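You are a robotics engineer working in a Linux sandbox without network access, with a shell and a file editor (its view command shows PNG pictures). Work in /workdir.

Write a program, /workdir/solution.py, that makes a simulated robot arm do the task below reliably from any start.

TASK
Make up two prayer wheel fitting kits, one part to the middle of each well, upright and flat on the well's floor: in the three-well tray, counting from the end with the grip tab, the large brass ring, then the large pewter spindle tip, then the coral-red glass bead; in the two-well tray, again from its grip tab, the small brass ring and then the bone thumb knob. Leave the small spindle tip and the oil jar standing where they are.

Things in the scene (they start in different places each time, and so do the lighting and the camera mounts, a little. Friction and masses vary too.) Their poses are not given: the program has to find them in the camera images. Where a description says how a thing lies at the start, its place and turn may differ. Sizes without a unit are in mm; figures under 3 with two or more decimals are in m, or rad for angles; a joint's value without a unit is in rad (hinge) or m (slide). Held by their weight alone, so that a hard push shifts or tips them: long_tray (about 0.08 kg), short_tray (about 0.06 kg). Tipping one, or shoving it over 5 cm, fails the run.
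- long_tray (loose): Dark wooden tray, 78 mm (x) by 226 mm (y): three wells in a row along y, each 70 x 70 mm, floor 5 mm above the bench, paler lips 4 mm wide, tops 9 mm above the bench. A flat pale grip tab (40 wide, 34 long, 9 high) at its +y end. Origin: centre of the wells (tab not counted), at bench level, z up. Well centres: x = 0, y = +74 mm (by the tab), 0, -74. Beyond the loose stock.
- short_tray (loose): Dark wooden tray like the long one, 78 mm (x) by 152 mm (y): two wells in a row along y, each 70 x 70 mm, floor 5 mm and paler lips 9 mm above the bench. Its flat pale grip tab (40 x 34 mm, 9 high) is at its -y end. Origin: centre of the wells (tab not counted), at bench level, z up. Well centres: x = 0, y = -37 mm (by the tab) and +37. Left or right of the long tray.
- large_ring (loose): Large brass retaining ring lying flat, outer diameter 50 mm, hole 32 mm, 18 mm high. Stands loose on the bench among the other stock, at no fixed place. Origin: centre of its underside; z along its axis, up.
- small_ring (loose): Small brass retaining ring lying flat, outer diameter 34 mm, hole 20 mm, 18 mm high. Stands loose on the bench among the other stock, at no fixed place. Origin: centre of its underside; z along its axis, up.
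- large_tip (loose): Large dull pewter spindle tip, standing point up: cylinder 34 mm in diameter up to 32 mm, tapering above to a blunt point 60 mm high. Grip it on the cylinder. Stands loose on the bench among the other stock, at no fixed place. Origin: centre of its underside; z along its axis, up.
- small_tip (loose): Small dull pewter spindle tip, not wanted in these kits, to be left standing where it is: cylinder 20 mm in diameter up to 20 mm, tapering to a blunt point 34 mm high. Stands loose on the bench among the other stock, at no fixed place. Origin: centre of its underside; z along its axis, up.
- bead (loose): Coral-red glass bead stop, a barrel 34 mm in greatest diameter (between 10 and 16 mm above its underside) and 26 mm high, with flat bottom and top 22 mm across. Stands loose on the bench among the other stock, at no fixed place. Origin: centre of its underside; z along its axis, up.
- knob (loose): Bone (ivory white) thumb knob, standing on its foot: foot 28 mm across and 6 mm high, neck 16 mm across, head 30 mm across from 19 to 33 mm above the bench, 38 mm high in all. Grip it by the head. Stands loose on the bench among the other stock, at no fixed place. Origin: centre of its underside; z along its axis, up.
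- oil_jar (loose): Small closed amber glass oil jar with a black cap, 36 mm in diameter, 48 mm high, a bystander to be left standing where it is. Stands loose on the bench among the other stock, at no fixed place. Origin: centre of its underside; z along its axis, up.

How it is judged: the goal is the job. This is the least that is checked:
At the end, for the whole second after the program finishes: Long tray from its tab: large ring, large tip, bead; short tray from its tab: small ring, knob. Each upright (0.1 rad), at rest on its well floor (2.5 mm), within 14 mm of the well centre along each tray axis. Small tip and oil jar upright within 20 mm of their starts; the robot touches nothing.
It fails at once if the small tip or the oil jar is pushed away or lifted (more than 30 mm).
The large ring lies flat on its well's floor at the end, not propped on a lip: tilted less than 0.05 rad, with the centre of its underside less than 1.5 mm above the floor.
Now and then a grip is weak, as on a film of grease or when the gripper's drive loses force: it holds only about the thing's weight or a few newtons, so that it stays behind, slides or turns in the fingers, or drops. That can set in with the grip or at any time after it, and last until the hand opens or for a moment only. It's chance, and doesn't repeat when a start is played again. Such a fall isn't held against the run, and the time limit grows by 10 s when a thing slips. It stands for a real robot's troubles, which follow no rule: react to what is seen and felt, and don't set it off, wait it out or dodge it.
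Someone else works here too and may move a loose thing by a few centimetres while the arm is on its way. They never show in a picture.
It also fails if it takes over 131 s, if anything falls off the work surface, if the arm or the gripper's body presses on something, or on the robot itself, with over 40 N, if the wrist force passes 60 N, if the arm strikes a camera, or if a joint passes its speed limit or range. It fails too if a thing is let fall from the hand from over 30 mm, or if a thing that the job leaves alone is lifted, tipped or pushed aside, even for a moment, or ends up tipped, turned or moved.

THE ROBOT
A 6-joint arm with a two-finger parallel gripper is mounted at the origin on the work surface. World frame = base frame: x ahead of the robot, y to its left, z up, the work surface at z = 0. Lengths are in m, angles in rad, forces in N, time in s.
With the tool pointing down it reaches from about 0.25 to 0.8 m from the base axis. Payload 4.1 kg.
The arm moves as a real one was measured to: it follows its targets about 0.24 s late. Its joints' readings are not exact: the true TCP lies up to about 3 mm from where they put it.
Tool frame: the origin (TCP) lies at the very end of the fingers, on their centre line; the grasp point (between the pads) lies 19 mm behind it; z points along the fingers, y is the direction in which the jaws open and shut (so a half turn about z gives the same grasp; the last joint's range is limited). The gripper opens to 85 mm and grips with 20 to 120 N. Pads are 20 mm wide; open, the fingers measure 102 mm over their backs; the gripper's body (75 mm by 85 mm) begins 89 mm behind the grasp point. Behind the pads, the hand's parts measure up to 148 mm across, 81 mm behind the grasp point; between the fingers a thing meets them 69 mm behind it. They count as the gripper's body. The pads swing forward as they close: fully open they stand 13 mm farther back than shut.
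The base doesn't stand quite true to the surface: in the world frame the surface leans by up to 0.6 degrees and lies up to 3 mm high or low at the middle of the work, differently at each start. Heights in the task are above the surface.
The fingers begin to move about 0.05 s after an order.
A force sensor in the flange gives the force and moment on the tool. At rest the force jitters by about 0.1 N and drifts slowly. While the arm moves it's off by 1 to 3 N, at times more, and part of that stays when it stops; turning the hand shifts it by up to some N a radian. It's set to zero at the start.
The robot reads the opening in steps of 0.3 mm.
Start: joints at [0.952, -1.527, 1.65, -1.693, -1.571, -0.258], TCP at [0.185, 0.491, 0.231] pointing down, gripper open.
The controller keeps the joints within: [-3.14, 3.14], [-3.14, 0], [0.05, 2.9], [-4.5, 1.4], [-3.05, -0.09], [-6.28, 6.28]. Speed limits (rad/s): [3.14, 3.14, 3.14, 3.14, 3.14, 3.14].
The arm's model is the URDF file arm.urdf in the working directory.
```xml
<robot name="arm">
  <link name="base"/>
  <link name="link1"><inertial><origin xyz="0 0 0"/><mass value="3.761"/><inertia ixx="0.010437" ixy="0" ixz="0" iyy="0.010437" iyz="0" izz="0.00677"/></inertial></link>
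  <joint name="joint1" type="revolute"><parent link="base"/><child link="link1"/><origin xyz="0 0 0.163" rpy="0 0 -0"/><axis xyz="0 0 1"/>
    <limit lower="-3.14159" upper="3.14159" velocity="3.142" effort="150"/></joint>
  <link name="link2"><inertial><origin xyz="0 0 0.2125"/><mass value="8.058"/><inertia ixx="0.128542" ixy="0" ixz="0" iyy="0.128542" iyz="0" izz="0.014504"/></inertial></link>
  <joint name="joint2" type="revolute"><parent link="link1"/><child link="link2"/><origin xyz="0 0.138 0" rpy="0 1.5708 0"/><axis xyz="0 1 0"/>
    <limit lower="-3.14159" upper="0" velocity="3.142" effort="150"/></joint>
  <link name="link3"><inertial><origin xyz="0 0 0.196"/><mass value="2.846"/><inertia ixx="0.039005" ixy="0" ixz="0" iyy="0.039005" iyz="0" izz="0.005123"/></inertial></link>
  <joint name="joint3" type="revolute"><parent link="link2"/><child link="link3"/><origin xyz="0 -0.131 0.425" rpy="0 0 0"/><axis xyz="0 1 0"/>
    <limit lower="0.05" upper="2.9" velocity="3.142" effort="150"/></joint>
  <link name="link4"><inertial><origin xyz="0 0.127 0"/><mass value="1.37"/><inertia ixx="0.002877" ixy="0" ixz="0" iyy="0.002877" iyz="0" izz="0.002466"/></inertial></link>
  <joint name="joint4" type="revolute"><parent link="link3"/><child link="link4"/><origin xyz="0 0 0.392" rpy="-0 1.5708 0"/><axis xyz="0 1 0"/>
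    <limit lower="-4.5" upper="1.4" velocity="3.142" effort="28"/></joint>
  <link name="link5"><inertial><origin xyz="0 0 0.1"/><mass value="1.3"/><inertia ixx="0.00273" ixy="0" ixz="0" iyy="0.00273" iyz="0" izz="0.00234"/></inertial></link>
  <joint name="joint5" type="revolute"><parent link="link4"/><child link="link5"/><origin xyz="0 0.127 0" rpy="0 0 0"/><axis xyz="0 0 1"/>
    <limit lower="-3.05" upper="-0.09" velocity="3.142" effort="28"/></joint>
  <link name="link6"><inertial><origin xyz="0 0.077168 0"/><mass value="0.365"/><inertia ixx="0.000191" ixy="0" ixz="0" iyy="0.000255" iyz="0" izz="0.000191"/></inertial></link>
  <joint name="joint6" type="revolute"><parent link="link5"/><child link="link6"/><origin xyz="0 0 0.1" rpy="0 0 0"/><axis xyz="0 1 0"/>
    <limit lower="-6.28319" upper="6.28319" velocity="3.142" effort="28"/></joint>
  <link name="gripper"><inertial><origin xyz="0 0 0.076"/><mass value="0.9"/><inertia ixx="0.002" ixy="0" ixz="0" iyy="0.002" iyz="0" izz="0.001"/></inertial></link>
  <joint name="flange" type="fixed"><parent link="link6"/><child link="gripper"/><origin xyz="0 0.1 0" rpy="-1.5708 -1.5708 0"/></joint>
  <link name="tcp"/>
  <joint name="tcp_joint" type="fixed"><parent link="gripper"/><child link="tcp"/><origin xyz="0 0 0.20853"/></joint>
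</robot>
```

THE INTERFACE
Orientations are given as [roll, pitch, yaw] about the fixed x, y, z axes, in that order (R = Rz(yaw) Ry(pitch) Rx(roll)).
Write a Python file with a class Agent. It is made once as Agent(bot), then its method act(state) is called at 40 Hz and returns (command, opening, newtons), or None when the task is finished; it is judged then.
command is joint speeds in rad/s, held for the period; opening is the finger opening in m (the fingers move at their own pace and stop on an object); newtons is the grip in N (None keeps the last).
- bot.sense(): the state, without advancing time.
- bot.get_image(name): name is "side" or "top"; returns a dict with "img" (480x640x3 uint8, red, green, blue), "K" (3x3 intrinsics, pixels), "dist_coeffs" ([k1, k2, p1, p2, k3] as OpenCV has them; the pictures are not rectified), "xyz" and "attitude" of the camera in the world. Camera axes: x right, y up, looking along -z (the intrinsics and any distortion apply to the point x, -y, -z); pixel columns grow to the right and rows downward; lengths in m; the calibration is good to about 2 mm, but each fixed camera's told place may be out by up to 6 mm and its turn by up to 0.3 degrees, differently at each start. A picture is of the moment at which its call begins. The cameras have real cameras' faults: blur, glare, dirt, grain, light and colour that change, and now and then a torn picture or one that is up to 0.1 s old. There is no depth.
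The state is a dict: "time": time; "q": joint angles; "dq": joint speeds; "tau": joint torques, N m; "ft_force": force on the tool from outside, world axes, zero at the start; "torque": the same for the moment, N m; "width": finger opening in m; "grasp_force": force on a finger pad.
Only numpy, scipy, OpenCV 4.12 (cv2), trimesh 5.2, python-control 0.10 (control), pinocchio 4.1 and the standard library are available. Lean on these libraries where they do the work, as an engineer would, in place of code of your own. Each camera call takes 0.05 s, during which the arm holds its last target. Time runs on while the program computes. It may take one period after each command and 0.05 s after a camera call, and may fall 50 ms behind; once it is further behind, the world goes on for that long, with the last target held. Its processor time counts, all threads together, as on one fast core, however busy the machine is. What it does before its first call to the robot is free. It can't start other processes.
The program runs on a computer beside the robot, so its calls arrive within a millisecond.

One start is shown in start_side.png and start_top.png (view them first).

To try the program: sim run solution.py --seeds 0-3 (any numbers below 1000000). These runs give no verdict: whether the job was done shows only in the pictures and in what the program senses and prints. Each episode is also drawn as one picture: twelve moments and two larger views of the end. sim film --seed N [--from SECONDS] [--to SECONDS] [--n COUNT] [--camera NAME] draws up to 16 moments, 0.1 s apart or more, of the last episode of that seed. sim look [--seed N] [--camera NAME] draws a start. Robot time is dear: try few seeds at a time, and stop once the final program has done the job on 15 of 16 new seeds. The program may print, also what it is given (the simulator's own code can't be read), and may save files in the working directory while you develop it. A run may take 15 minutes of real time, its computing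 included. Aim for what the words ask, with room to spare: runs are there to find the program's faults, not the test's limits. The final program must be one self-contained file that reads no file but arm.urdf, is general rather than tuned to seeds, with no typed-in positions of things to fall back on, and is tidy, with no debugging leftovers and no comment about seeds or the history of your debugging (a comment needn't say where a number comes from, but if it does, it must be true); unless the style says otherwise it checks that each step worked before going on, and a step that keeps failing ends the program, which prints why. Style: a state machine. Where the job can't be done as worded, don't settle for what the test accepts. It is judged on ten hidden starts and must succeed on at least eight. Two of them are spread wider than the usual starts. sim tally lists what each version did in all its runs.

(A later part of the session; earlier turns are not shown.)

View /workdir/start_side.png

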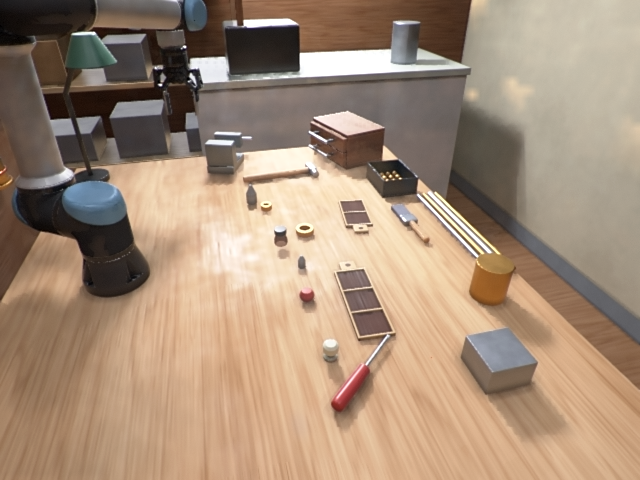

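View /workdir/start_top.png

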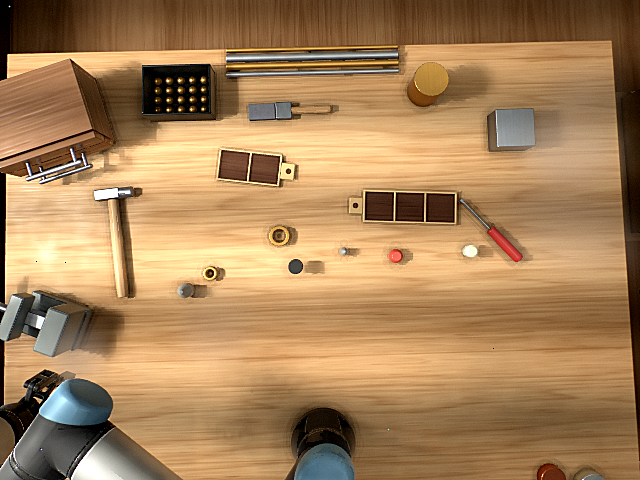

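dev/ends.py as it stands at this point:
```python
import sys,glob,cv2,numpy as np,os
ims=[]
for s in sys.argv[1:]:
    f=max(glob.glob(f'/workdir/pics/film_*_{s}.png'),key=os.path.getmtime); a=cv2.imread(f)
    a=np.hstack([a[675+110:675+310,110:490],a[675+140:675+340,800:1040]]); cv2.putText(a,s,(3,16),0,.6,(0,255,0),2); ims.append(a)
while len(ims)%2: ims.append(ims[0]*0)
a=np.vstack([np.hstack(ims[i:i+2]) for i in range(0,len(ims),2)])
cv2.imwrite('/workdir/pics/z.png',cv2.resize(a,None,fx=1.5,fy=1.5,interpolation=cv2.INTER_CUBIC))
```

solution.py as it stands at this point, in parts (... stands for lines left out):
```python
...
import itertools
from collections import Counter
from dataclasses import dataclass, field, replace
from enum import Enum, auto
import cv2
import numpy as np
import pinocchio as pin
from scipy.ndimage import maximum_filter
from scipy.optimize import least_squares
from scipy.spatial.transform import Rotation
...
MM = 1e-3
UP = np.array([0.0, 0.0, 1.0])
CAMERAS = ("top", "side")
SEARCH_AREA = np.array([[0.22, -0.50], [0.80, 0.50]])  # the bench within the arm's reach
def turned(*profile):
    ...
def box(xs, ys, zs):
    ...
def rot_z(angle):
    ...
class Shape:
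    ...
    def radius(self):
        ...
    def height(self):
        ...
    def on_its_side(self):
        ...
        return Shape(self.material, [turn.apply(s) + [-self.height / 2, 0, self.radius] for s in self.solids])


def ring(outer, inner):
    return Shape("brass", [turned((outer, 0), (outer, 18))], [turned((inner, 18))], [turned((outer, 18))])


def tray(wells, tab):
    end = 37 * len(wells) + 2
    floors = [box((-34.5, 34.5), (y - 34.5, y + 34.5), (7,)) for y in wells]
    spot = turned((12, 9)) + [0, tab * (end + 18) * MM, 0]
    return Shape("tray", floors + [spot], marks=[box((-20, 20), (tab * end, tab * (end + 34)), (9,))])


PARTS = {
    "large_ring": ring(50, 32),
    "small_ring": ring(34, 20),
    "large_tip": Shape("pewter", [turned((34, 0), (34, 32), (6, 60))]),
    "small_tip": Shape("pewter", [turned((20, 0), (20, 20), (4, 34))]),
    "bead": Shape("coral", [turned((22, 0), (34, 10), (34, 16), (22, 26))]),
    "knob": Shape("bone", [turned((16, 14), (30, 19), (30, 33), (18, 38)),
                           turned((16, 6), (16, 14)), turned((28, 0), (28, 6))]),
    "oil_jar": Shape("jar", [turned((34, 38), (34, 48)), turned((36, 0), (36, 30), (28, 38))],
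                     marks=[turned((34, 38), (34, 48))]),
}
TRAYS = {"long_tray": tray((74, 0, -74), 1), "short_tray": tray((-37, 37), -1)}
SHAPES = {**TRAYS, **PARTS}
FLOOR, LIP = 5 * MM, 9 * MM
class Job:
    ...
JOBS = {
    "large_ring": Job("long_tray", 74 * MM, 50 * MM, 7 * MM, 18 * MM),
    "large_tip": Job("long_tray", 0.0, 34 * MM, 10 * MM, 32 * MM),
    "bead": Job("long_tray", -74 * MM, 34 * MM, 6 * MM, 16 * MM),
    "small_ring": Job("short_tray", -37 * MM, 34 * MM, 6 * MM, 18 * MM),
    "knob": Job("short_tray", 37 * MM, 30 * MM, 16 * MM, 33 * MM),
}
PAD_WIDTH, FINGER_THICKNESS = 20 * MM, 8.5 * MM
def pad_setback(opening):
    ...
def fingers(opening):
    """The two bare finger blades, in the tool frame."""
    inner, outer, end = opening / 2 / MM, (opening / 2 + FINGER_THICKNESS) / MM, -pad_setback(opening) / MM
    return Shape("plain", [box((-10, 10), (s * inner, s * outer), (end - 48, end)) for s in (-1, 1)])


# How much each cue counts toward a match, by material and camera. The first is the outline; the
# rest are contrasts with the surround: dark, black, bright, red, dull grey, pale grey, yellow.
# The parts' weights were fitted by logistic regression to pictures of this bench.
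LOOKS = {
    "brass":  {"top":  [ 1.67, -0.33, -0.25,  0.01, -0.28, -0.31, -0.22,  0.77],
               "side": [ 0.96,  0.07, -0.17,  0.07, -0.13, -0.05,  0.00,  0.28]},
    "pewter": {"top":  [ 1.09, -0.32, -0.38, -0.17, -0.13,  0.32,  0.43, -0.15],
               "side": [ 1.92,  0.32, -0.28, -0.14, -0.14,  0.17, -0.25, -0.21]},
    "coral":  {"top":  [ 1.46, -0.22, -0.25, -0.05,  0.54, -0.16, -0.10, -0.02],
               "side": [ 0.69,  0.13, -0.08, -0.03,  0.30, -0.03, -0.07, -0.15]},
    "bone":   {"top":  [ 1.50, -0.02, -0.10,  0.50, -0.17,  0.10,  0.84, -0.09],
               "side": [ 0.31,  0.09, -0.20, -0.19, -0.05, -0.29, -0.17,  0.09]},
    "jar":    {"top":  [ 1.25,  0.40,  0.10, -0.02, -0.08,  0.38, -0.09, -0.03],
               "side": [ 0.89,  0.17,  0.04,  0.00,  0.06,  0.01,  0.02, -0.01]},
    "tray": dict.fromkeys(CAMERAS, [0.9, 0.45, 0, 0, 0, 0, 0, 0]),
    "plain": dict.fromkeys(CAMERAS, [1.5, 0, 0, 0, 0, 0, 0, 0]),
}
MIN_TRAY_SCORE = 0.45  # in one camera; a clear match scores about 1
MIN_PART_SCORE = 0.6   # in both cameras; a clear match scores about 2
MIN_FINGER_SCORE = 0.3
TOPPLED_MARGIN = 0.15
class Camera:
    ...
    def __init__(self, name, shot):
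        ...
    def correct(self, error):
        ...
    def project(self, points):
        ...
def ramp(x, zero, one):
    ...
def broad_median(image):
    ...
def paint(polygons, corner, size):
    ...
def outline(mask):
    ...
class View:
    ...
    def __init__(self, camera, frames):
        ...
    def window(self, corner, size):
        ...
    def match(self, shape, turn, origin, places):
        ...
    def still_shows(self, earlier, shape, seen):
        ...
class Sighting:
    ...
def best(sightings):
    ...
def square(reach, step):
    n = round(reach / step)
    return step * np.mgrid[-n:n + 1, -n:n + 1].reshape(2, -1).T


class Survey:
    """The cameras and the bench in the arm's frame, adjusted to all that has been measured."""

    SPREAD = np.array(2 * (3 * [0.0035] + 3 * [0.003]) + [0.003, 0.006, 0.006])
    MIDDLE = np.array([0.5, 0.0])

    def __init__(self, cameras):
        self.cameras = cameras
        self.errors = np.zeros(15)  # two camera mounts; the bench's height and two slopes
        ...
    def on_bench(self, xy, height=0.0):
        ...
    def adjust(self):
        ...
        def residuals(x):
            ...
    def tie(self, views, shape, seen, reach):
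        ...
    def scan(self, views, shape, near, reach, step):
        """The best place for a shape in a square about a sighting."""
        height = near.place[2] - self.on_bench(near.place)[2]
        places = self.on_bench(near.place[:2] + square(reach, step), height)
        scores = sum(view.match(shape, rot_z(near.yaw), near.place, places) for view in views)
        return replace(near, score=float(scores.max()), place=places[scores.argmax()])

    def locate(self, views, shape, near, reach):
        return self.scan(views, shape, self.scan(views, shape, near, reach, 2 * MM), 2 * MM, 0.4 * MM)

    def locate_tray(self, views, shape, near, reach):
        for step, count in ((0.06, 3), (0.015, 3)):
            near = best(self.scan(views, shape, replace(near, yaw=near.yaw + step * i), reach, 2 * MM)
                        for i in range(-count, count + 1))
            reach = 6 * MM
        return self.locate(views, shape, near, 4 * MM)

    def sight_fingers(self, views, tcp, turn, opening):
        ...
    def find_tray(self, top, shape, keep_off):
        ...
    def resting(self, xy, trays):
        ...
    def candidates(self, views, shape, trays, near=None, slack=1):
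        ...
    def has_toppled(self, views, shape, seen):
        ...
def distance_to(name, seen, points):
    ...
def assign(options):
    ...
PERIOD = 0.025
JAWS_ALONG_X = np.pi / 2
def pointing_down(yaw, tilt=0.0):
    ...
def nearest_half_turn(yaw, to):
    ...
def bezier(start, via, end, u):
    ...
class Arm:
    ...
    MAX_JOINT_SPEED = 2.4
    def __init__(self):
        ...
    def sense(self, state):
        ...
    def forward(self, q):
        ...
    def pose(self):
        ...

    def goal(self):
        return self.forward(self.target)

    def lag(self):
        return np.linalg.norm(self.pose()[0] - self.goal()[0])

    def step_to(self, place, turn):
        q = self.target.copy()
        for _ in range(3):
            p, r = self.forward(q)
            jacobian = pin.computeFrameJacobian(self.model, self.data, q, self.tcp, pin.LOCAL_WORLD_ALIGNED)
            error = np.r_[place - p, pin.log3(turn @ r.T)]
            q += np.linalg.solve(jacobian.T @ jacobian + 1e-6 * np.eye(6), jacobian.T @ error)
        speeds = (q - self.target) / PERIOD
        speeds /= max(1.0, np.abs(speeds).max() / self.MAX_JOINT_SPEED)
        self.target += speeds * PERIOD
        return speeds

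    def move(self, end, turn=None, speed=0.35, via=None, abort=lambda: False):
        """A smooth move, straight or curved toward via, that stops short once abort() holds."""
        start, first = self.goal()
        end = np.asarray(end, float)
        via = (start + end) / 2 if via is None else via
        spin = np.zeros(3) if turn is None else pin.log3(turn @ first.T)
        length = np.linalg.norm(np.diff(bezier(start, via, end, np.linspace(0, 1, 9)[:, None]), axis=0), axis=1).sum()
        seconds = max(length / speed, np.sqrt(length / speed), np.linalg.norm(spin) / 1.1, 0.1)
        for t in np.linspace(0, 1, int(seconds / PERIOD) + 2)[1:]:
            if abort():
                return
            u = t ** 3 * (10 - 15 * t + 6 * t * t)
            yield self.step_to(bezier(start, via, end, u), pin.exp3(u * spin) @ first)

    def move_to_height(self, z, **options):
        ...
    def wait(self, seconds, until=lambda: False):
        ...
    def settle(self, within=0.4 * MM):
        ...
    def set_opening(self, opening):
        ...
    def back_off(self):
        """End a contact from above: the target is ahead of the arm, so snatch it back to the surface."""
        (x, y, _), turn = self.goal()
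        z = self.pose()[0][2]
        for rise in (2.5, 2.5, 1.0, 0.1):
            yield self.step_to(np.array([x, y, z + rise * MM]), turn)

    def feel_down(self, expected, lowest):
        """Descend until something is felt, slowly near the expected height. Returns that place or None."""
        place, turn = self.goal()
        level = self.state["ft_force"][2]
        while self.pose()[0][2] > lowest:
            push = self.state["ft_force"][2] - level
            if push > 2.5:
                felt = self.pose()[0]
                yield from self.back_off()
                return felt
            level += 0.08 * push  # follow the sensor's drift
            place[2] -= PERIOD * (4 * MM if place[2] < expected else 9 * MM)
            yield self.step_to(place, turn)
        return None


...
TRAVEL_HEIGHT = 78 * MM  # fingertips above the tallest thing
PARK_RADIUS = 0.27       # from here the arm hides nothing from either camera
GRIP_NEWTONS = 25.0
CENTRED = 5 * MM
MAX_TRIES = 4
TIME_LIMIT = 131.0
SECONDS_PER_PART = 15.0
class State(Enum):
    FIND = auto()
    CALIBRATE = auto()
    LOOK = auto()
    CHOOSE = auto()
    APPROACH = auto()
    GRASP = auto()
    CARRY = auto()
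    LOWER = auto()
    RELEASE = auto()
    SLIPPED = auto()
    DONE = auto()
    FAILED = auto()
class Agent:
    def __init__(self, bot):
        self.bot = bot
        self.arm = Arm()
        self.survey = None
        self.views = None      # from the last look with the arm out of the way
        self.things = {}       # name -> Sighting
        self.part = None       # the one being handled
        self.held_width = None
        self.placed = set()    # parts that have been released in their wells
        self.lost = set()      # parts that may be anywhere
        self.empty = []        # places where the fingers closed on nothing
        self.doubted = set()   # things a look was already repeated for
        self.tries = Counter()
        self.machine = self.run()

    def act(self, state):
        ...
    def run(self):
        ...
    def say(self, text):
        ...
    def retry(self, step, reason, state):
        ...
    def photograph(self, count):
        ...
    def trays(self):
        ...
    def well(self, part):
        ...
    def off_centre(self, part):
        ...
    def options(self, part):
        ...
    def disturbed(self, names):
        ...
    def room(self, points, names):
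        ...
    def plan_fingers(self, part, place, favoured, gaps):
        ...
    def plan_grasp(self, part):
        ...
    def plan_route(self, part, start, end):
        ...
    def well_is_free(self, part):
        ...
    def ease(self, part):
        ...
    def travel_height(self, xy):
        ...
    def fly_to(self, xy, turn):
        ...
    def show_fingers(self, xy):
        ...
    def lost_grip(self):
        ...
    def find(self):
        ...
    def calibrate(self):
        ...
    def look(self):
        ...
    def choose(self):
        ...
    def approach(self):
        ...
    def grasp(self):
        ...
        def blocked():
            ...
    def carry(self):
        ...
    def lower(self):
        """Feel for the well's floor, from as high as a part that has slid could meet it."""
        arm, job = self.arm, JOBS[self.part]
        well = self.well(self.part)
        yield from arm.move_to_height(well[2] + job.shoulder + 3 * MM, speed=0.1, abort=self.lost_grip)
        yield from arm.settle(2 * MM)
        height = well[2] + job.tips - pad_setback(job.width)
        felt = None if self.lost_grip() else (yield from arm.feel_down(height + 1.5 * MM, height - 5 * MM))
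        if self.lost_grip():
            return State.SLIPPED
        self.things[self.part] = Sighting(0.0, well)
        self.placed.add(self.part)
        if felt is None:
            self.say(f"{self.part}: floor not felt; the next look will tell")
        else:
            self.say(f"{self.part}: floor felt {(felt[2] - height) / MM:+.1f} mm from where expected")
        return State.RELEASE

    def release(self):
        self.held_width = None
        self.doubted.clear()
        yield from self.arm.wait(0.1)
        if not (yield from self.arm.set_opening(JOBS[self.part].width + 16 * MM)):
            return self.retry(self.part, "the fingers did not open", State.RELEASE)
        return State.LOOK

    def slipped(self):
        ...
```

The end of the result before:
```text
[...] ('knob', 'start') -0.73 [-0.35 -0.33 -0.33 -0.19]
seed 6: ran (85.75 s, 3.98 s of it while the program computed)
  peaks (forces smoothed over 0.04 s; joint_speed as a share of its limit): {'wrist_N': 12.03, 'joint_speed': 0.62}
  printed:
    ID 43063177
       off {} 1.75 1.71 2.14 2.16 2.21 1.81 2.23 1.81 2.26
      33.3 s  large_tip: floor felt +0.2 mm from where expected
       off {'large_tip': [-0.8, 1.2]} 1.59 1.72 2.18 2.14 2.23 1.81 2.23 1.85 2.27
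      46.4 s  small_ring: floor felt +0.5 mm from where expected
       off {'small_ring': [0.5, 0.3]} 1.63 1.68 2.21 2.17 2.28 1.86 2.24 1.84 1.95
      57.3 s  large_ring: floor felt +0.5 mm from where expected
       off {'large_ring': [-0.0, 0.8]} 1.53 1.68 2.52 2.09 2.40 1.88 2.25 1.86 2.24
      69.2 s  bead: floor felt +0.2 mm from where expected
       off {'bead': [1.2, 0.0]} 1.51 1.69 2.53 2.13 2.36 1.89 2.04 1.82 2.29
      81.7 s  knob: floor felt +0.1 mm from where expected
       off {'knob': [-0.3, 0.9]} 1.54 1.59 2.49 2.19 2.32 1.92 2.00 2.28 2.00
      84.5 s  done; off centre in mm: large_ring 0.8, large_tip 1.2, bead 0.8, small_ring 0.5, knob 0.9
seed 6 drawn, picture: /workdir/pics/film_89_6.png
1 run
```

```bash
cd /workdir; cat > dev/fault.py <<'E'
exec(open('/workdir/dev/rec.py').read())
Rec=Agent
class Agent(Rec):
    def __init__(s,bot):
        super().__init__(bot); s.rng=np.random.default_rng(); s.todo={'bead','knob',s.rng.choice(['small_ring','large_ring'])}; s.first=None; s.stale=False
    def calibrate(s):
        s.first=(s.views,s.things['large_ring'])
        return (yield from super().calibrate())
    def choose(s):
        r=yield from super().choose()
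        if not s.stale:
            s.stale=True
            old=s.survey.locate(s.first[0],PARTS['large_ring'],replace(s.first[1],place=s.survey.on_bench(s.first[1].place)),.015)
            if np.linalg.norm(old.place-s.things['large_ring'].place)>.01:
                print('   STALE'); s.views=s.first[0]; s.things['large_ring']=old; s.part='large_ring'
        return r
    def carry(s):
        g=super().carry(); p0=s.arm.pose()[0]; w=s.well(s.part); frac=s.rng.uniform(.4,.93); k=None
        while True:
            try: v=next(g)
            except StopIteration as e:
                s.arm.opening=0.; return e.value
            p=s.arm.pose()[0]
            if k is None and s.part in s.todo and np.linalg.norm((p-w)[:2])<(1-frac)*np.linalg.norm((p0-w)[:2]) and p[2]-w[2]<.05:
                k=0; s.todo.discard(s.part); print('   DROP',s.part,s.arm.state['time'],round(frac,2))
            if k is not None:
                k+=1; s.arm.opening=JOBS[s.part].width+.002 if k<8 else 0.
            yield v
JOBS['knob']=replace(JOBS['knob'],tips=.019)
JOBS['bead']=replace(JOBS['bead'],tips=.007)
E
sim run dev/fault.py --seeds 8-9 | grep -v -e "   off" -e printed | cut -c1-200
```

```text
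seed 8: ran (109.9 s, 5.35 s of it while the program computed)
  peaks (forces smoothed over 0.04 s; joint_speed as a share of its limit): {'wrist_N': 12.92, 'joint_speed': 0.56}; upsets: ['large_ring was moved 16 mm at 5.2 s']
    ID 63339433
      22.0 s  large_ring is 24 mm from where it was
       STALE
      24.2 s  not sure of large_ring; looking again
      25.5 s  large_ring is 16 mm from where it was
       DROP knob 31.1 0.78
      32.9 s  knob: it slipped out; trying again
       DROP bead 40.5083 0.69
      41.6 s  bead: it slid in the fingers; trying again
      43.7 s  bead is 37 mm from where it was
      51.9 s  bead: floor felt +0.4 mm from where expected
       DROP small_ring 60.2083 0.77
      60.9 s  small_ring: it slipped out; trying again
      70.8 s  small_ring: floor felt +0.5 mm from where expected
      81.7 s  large_ring: floor felt +0.6 mm from where expected
      95.3 s  large_tip: floor felt +0.2 mm from where expected
     105.9 s  knob: floor felt +0.4 mm from where expected
     108.6 s  done; off centre in mm: large_ring 1.2, large_tip 1.2, bead 1.2, small_ring 1.5, knob 0.5
seed 9: ran (104.65 s, 5.0 s of it while the program computed)
  peaks (forces smoothed over 0.04 s; joint_speed as a share of its limit): {'wrist_N': 20.38, 'joint_speed': 0.62}; upsets: ['large_ring was moved 22 mm at 10.1 s']
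    ID 63339426
      22.5 s  large_ring is 19 mm from where it was
       STALE
      24.5 s  not sure of large_ring; looking again
      25.7 s  large_ring is 22 mm from where it was
      36.6 s  large_tip: floor felt +0.3 mm from where expected
       DROP bead 44.475 0.65
      46.6 s  bead: it slid in the fingers; trying again
       DROP large_ring 55.2583 0.73
      56.1 s  large_ring: it slipped out; trying again
      58.0 s  large_ring is 22 mm from where it was
       DROP knob 64.575 0.48
      65.5 s  knob: it slipped out; trying again
      67.0 s  knob is 38 mm from where it was
      76.3 s  knob: floor felt +0.5 mm from where expected
      87.3 s  small_ring: floor felt +0.3 mm from where expected
      99.0 s  large_ring: floor felt -0.2 mm from where expected
     103.3 s  done; off centre in mm: large_ring 2.3, large_tip 0.9, bead 2.9, small_ring 1.2, knob 0.4
seed 8 drawn, picture: /workdir/pics/film_91_8.png
seed 9 drawn, picture: /workdir/pics/film_91_9.png
2 run
```

```bash
cd /workdir; python3 dev/ends.py 8 9; cp pics/z.png pics/z2.png
cat > dev/topple.py <<'E'
exec(open('/workdir/dev/rec.py').read())
Rec=Agent
class Agent(Rec):
    def calibrate(s):
        s.victim=['large_tip','knob','bead'][int(time.time_ns()//1000)%3] if not os.path.exists('/workdir/data/victim') else open('/workdir/data/victim').read().strip()
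        return (yield from super().calibrate())
    def ease(s,p): return p==s.victim
    def carry(s):
        a=s.arm; spots=np.array([.5,0])+square(.1,.01); xy=spots[s.room(spots,SHAPES.keys()-{s.part}).argmax()]
        yield from s.fly_to(xy,pointing_down(0.)); p=s.survey.on_bench(xy,.05)
        yield from a.move(p,pointing_down(0.,-.95)); yield from a.settle()
        yield from a.feel_down(0,p[2]-.04)
        s.things[s.part]=Sighting(0,s.survey.on_bench(xy)); s.lost.add(s.part); s.held_width=None
        yield from a.set_opening(.06); yield from a.wait(.5)
        return State.LOOK
    def choose(s):
        if s.part: print('NOT FLAGGED',s.things[s.part]); return State.DONE
        return (yield from super().choose())
E
for v in large_tip:5 knob:7; do echo ${v%:*} > data/victim; sim run dev/topple.py --seeds ${v#*:} | grep -v -e "   off" -e printed | cut -c1-200; done; python3 dev/ends.py 5 7
```

View /workdir/pics/z2.png

View /workdir/pics/z.png

```text
seed 5: ran (40.61 s, 3.26 s of it while the program computed)
  peaks (forces smoothed over 0.04 s; joint_speed as a share of its limit): {'wrist_N': 10.45, 'joint_speed': 0.68}
    ID 90287368
      36.3 s  looking: large_tip lies on its side and cannot be stood up; trying again
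      37.1 s  looking: large_tip lies on its side and cannot be stood up; trying again
      37.9 s  looking: large_tip lies on its side and cannot be stood up; trying again
      38.7 s  giving up on looking: large_tip lies on its side and cannot be stood up
seed 5 drawn, picture: /workdir/pics/film_92_5.png
1 run
seed 7: ran (40.1 s, 3.5 s of it while the program computed)
  peaks (forces smoothed over 0.04 s; joint_speed as a share of its limit): {'wrist_N': 10.62, 'joint_speed': 0.76}
    ID 99119045
      35.9 s  looking: knob lies on its side and cannot be stood up; trying again
      36.7 s  looking: knob lies on its side and cannot be stood up; trying again
      37.4 s  looking: knob lies on its side and cannot be stood up; trying again
      38.1 s  giving up on looking: knob lies on its side and cannot be stood up
seed 7 drawn, picture: /workdir/pics/film_93_7.png
1 run
```

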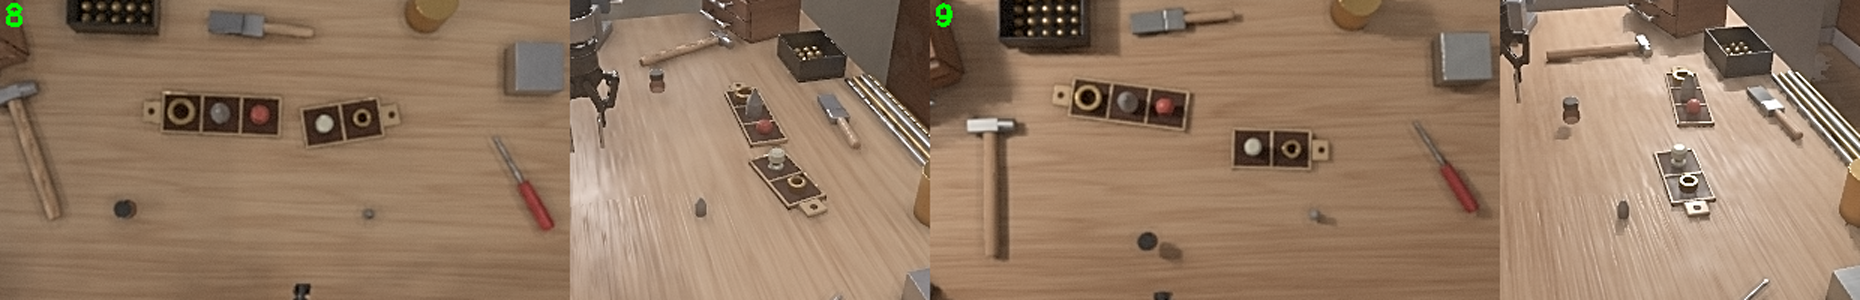

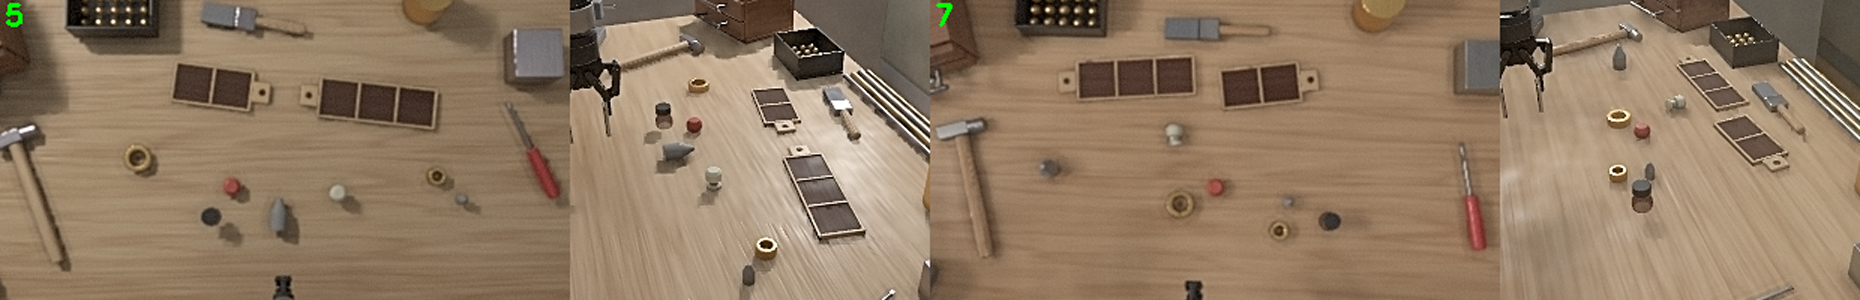

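```bash
cd /workdir; python3 - <<'E'
s=open('solution.py').read()
def rep(a,b):
    global s
    assert s.count(a)==1,a
    s=s.replace(a,b)
rep("lies on its side and cannot be stood up","lies on its side, which I cannot put right")
rep('''        length = np.linalg.norm(np.diff(bezier(start, via, end, np.linspace(0, 1, 9)[:, None]), axis=0), axis=1).sum()
''','''        path = bezier(start, via, end, np.linspace(0, 1, 9)[:, None])
        length = np.linalg.norm(np.diff(path, axis=0), axis=1).sum()
''')
rep('''    def locate(self, views, shape, near, reach):
''','''    def locate(self, views, shape, near, reach):
        """A coarse scan, then a fine one."""
''')
rep('''    def locate_tray(self, views, shape, near, reach):
''','''    def locate_tray(self, views, shape, near, reach):
        """Like locate, for the turn as well as the place."""
''')
rep('''    SPREAD = np.array(''','''    # The usual size of each unknown in self.errors.
    SPREAD = np.array(''')
rep('''def tray(wells, tab):
''','''def tray(wells, tab):
    """Dark floors at the given y in mm, and a tab with a dark spot at the +y (1) or -y (-1) end."""
''')
rep('''    def release(self):
''','''    def release(self):
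        """Open the fingers; the look that follows checks the result."""
''')
rep('''    def step_to(self, place, turn):
''','''    def step_to(self, place, turn):
        """The joint speeds that bring the target to a pose in one period."""
''')
rep("dull grey, pale grey, yellow.\n","dull grey, pale grey, yellow.\n")
open('solution.py','w').write(s)
E
awk 'length>120{print FILENAME": "FNR}' solution.py; grep -n -i -E "seed|dbg|debug|#LOOKS|#END" solution.py; wc -l solution.py; sed -n '1,60p' solution.py; sim run solution.py --seeds 1000-1003 | grep -v -e printed | cut -c1-200
```

```text
968 solution.py
"""Make up two prayer wheel fitting kits: five parts, each into its well of two trays.

Seeing    Every thing's outline and colour are matched in both cameras. The camera mounts and
          the bench are adjusted to the arm by looking at the fingers and touching the bench.
Handling  A part is checked once more from just above, gripped, carried low round the other
          things and lowered until the floor is felt. A look afterwards confirms each well.
Control   Agent is a state machine. Each state is a generator that yields joint speeds and
          returns the next state.
"""
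import itertools
from collections import Counter
from dataclasses import dataclass, field, replace
from enum import Enum, auto

import cv2
import numpy as np
import pinocchio as pin
from scipy.ndimage import maximum_filter
from scipy.optimize import least_squares
from scipy.spatial.transform import Rotation

cv2.setNumThreads(1)

MM = 1e-3
UP = np.array([0.0, 0.0, 1.0])
CAMERAS = ("top", "side")
SEARCH_AREA = np.array([[0.22, -0.50], [0.80, 0.50]])  # the bench within the arm's reach


# ---------------------------------------------------------------- the things

def turned(*profile):
    """Points on a convex solid of revolution, from (diameter, height) pairs in mm."""
    a = np.linspace(0, 2 * np.pi, 24, endpoint=False)
    return MM * np.vstack([np.c_[d / 2 * np.cos(a), d / 2 * np.sin(a), np.full(a.size, z)]
                           for d, z in profile])


def box(xs, ys, zs):
    """The corners of a box given in mm."""
    return MM * np.array(list(itertools.product(xs, ys, zs)), float)


def rot_z(angle):
    return Rotation.from_euler("z", angle).as_matrix()


@dataclass(eq=False)
class Shape:
    """What a thing looks like: convex solids less holes, and further outlines drawn on it."""
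    material: str
    solids: list
    holes: list = field(default_factory=list)
    marks: list = field(default_factory=list)

    @property
    def radius(self):
        return max(np.hypot(s[:, 0], s[:, 1]).max() for s in self.solids)

    @property
seed 1000: ran (88.41 s, 3.71 s of it while the program computed)
  peaks (forces smoothed over 0.04 s; joint_speed as a share of its limit): {'wrist_N': 9.01, 'joint_speed': 0.54}; upsets: ['large_ring was moved 30 mm at 11.2 s']
      24.0 s  large_ring is 26 mm from where it was
      36.0 s  large_tip: floor felt +0.4 mm from where expected
      47.0 s  large_ring: floor felt +0.7 mm from where expected
      58.1 s  small_ring: floor felt +0.3 mm from where expected
      70.5 s  knob: floor felt +0.3 mm from where expected
      84.1 s  bead: floor not felt; the next look will tell
      87.1 s  done; off centre in mm: large_ring 1.2, large_tip 0.4, bead 2.2, small_ring 0.8, knob 1.2
seed 1001: ran (90.26 s, 3.68 s of it while the program computed)
  peaks (forces smoothed over 0.04 s; joint_speed as a share of its limit): {'wrist_N': 11.65, 'joint_speed': 0.58}; upsets: ['large_ring was moved 31 mm at 10.0 s']
      24.0 s  large_ring is 37 mm from where it was
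      32.5 s  large_ring: floor felt +1.6 mm from where expected
      43.5 s  small_ring: floor felt +0.4 mm from where expected
      57.5 s  large_tip: floor felt +0.3 mm from where expected
      70.6 s  knob: floor felt +0.2 mm from where expected
      86.1 s  bead: floor felt +0.5 mm from where expected
      89.0 s  done; off centre in mm: large_ring 1.2, large_tip 1.2, bead 1.2, small_ring 0.4, knob 1.7
seed 1002: ran (85.84 s, 4.07 s of it while the program computed)
  peaks (forces smoothed over 0.04 s; joint_speed as a share of its limit): {'wrist_N': 14.08, 'joint_speed': 0.73}
      33.8 s  knob: floor felt +0.6 mm from where expected
      46.9 s  large_tip: floor felt +0.0 mm from where expected
      59.0 s  bead: floor felt +0.1 mm from where expected
      70.5 s  small_ring: floor felt +0.2 mm from where expected
      81.6 s  large_ring: floor felt +0.6 mm from where expected
      84.5 s  done; off centre in mm: large_ring 0.8, large_tip 1.3, bead 1.2, small_ring 1.8, knob 1.8
seed 1003: ran (63.13 s, 3.01 s of it while the program computed)
  peaks (forces smoothed over 0.04 s; joint_speed as a share of its limit): {'wrist_N': 11.47, 'joint_speed': 0.57}; upsets: ['large_ring was moved 34 mm at 3.7 s']
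      21.5 s  large_ring is 33 mm from where it was
      30.3 s  small_ring: floor felt +0.4 mm from where expected
      43.6 s  large_tip: floor felt +0.3 mm from where expected
      57.4 s  large_ring: floor not felt; the next look will tell
      58.5 s  large_ring: the fingers did not open; trying again
      59.6 s  large_ring: the fingers did not open; trying again
      60.7 s  large_ring: the fingers did not open; trying again
      61.8 s  giving up on large_ring: the fingers did not open
seed 1000 drawn, picture: /workdir/pics/film_97_1000.png
seed 1001 drawn, picture: /workdir/pics/film_97_1001.png
seed 1002 drawn, picture: /workdir/pics/film_97_1002.png
seed 1003 drawn, picture: /workdir/pics/film_97_1003.png
4 run
```

```bash
cd /workdir; f=$(sim film --seed 1003 --from 54 --to 61.5 --n 4 --camera side | awk '{print $2}'); python3 - $f <<'E'
import cv2,sys,numpy as np
a=cv2.imread(sys.argv[1]); print(a.shape)
h,w=a.shape[0]//2,a.shape[1]//2
cv2.imwrite('/workdir/pics/z.png',np.vstack([np.hstack([cv2.resize(a[i*h+110:i*h+330,j*w+220:j*w+440],None,fx=3,fy=3,interpolation=cv2.INTER_CUBIC) for j in (0,1)]) for i in (0,1)]))
E
```

View /workdir/pics/z.png

```text
(900, 1200, 3)
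```

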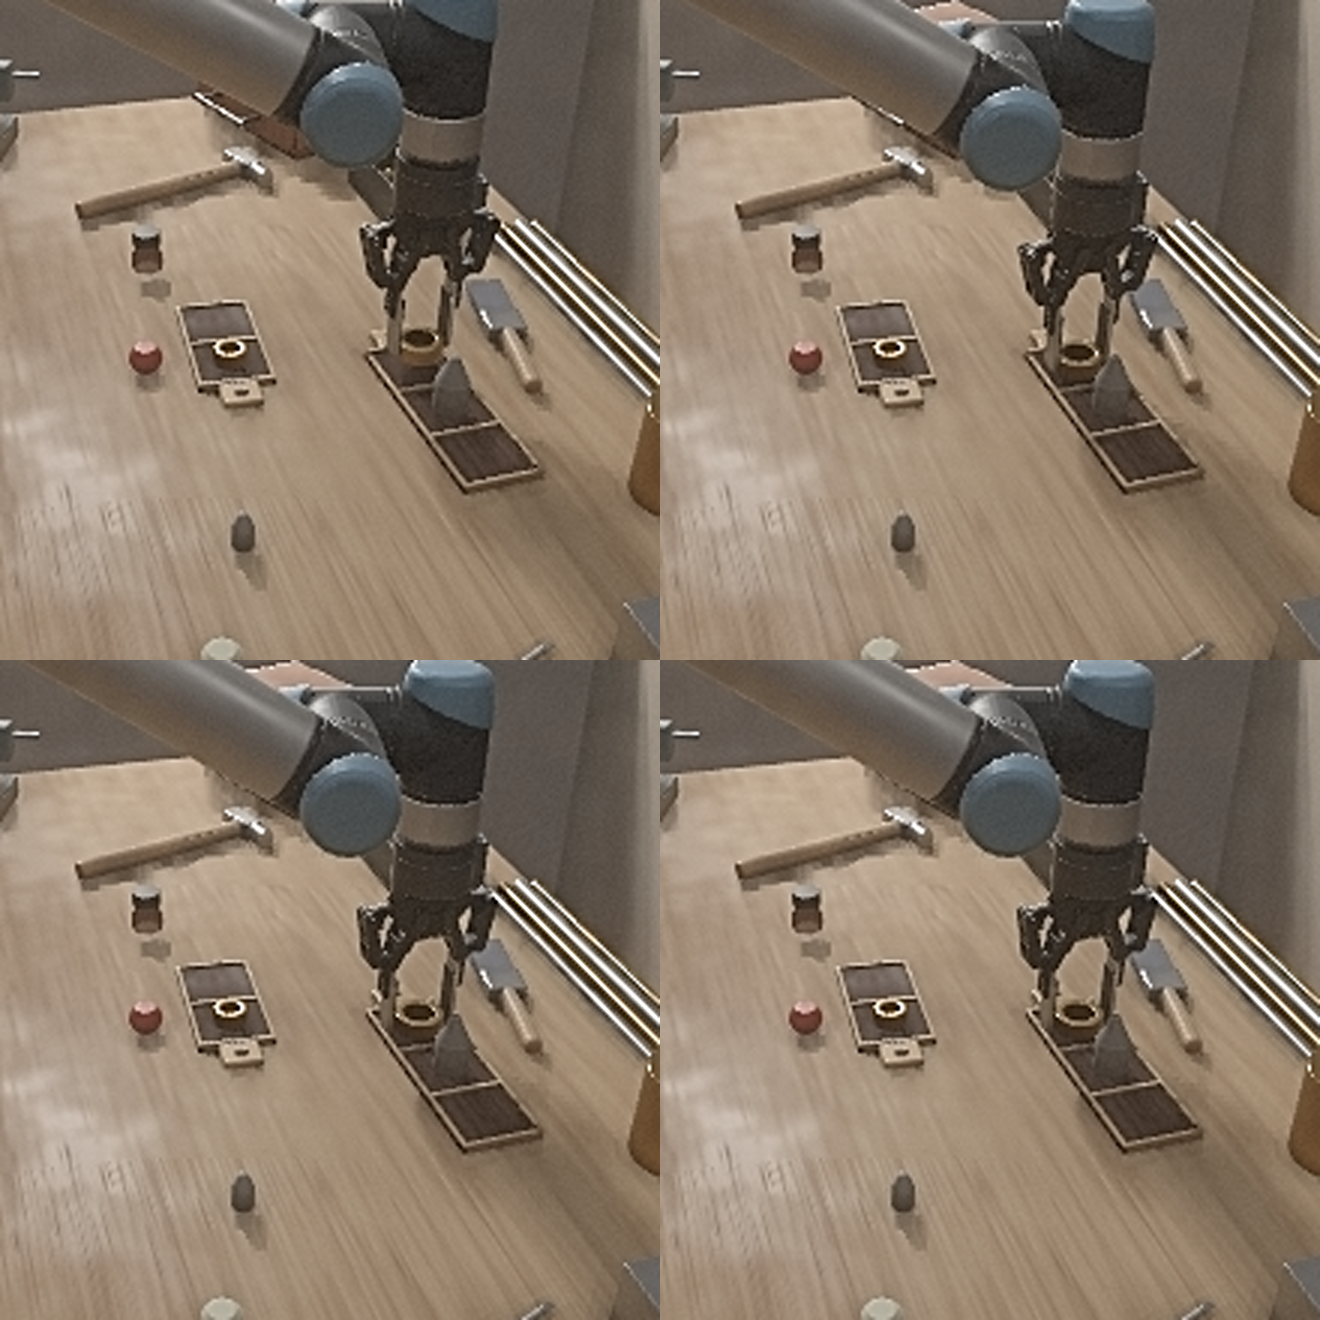

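```bash
cd /workdir; python3 - <<'E'
s=open('solution.py').read()
def rep(a,b):
    global s
    assert s.count(a)==1,a
    s=s.replace(a,b)
rep('''        felt = None if self.lost_grip() else (yield from arm.feel_down(height + 1.5 * MM, height - 5 * MM))
''','''        # In a weak grip the part slides up unfelt, so stop before the fingertips sink between the lips.
        felt = None if self.lost_grip() else (yield from arm.feel_down(height + 1.5 * MM, height - 1.5 * MM))
''')
rep('''        while self.pose()[0][2] > lowest:
            push = self.state["ft_force"][2] - level
            if push > 2.5:
                felt = self.pose()[0]
                yield from self.back_off()
                return felt
''','''        while True:
            here, push = self.pose()[0], self.state["ft_force"][2] - level
            if push > 2.5 or here[2] < lowest:
                yield from self.back_off()
                return here if push > 2.5 else None
''')
rep('''            yield self.step_to(place, turn)
        return None
''','''            yield self.step_to(place, turn)
''')
rep('''"""End a contact from above: the target is ahead of the arm, so snatch it back to the surface."""''','''"""Stop a descent where the arm is now. The target is ahead of it, so snatch that back."""''')
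rep('''        self.held_width = None
        self.doubted.clear()
        yield from self.arm.wait(0.1)
        if not (yield from self.arm.set_opening(JOBS[self.part].width + 16 * MM)):
            return self.retry(self.part, "the fingers did not open", State.RELEASE)
        return State.LOOK
''','''        arm, width = self.arm, JOBS[self.part].width
        self.held_width = None
        self.doubted.clear()
        yield from arm.wait(0.1)
        if (yield from arm.set_opening(width + 16 * MM)):
            return State.LOOK
        # A lip may be in the way: ease off it and rise a little.
        yield from arm.set_opening(width + 2 * MM)
        yield from arm.move_to_height(arm.goal()[0][2] + 4 * MM, speed=0.02)
        yield from arm.settle()
        return self.retry(self.part, "the fingers did not open fully", State.RELEASE)
''')
open('solution.py','w').write(s)
E
cat > dev/wedge.py <<'E'
exec(open('/workdir/dev/rec.py').read())
Rec=Agent
class Agent(Rec):
    def ease(s,p): return p=='large_ring'
    def lower(s):
        r=yield from super().lower()
        yield from s.arm.set_opening(.0505); yield from s.arm.move_to_height(s.arm.goal()[0][2]-.0055,speed=.003,abort=lambda:s.arm.state['ft_force'][2]>6); yield from s.arm.settle()
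        return r
    def choose(s):
        if s.part: print('RESULT',s.off_centre('large_ring')*1e3); return State.DONE
        return (yield from super().choose())
E
sim run dev/wedge.py --seeds 1003 | grep -v -e "   off" -e printed | cut -c1-200
```

```text
seed 1003: ran (38.26 s, 2.71 s of it while the program computed)
  peaks (forces smoothed over 0.04 s; joint_speed as a share of its limit): {'wrist_N': 11.47, 'joint_speed': 0.57}; upsets: ['large_ring was moved 34 mm at 3.8 s']
    ID 35608024
      21.6 s  large_ring is 33 mm from where it was
      31.9 s  large_ring: floor felt +0.7 mm from where expected
    RESULT [ 1.75427737 -1.2659032 ]
seed 1003 drawn, picture: /workdir/pics/film_98_1003.png
1 run
```

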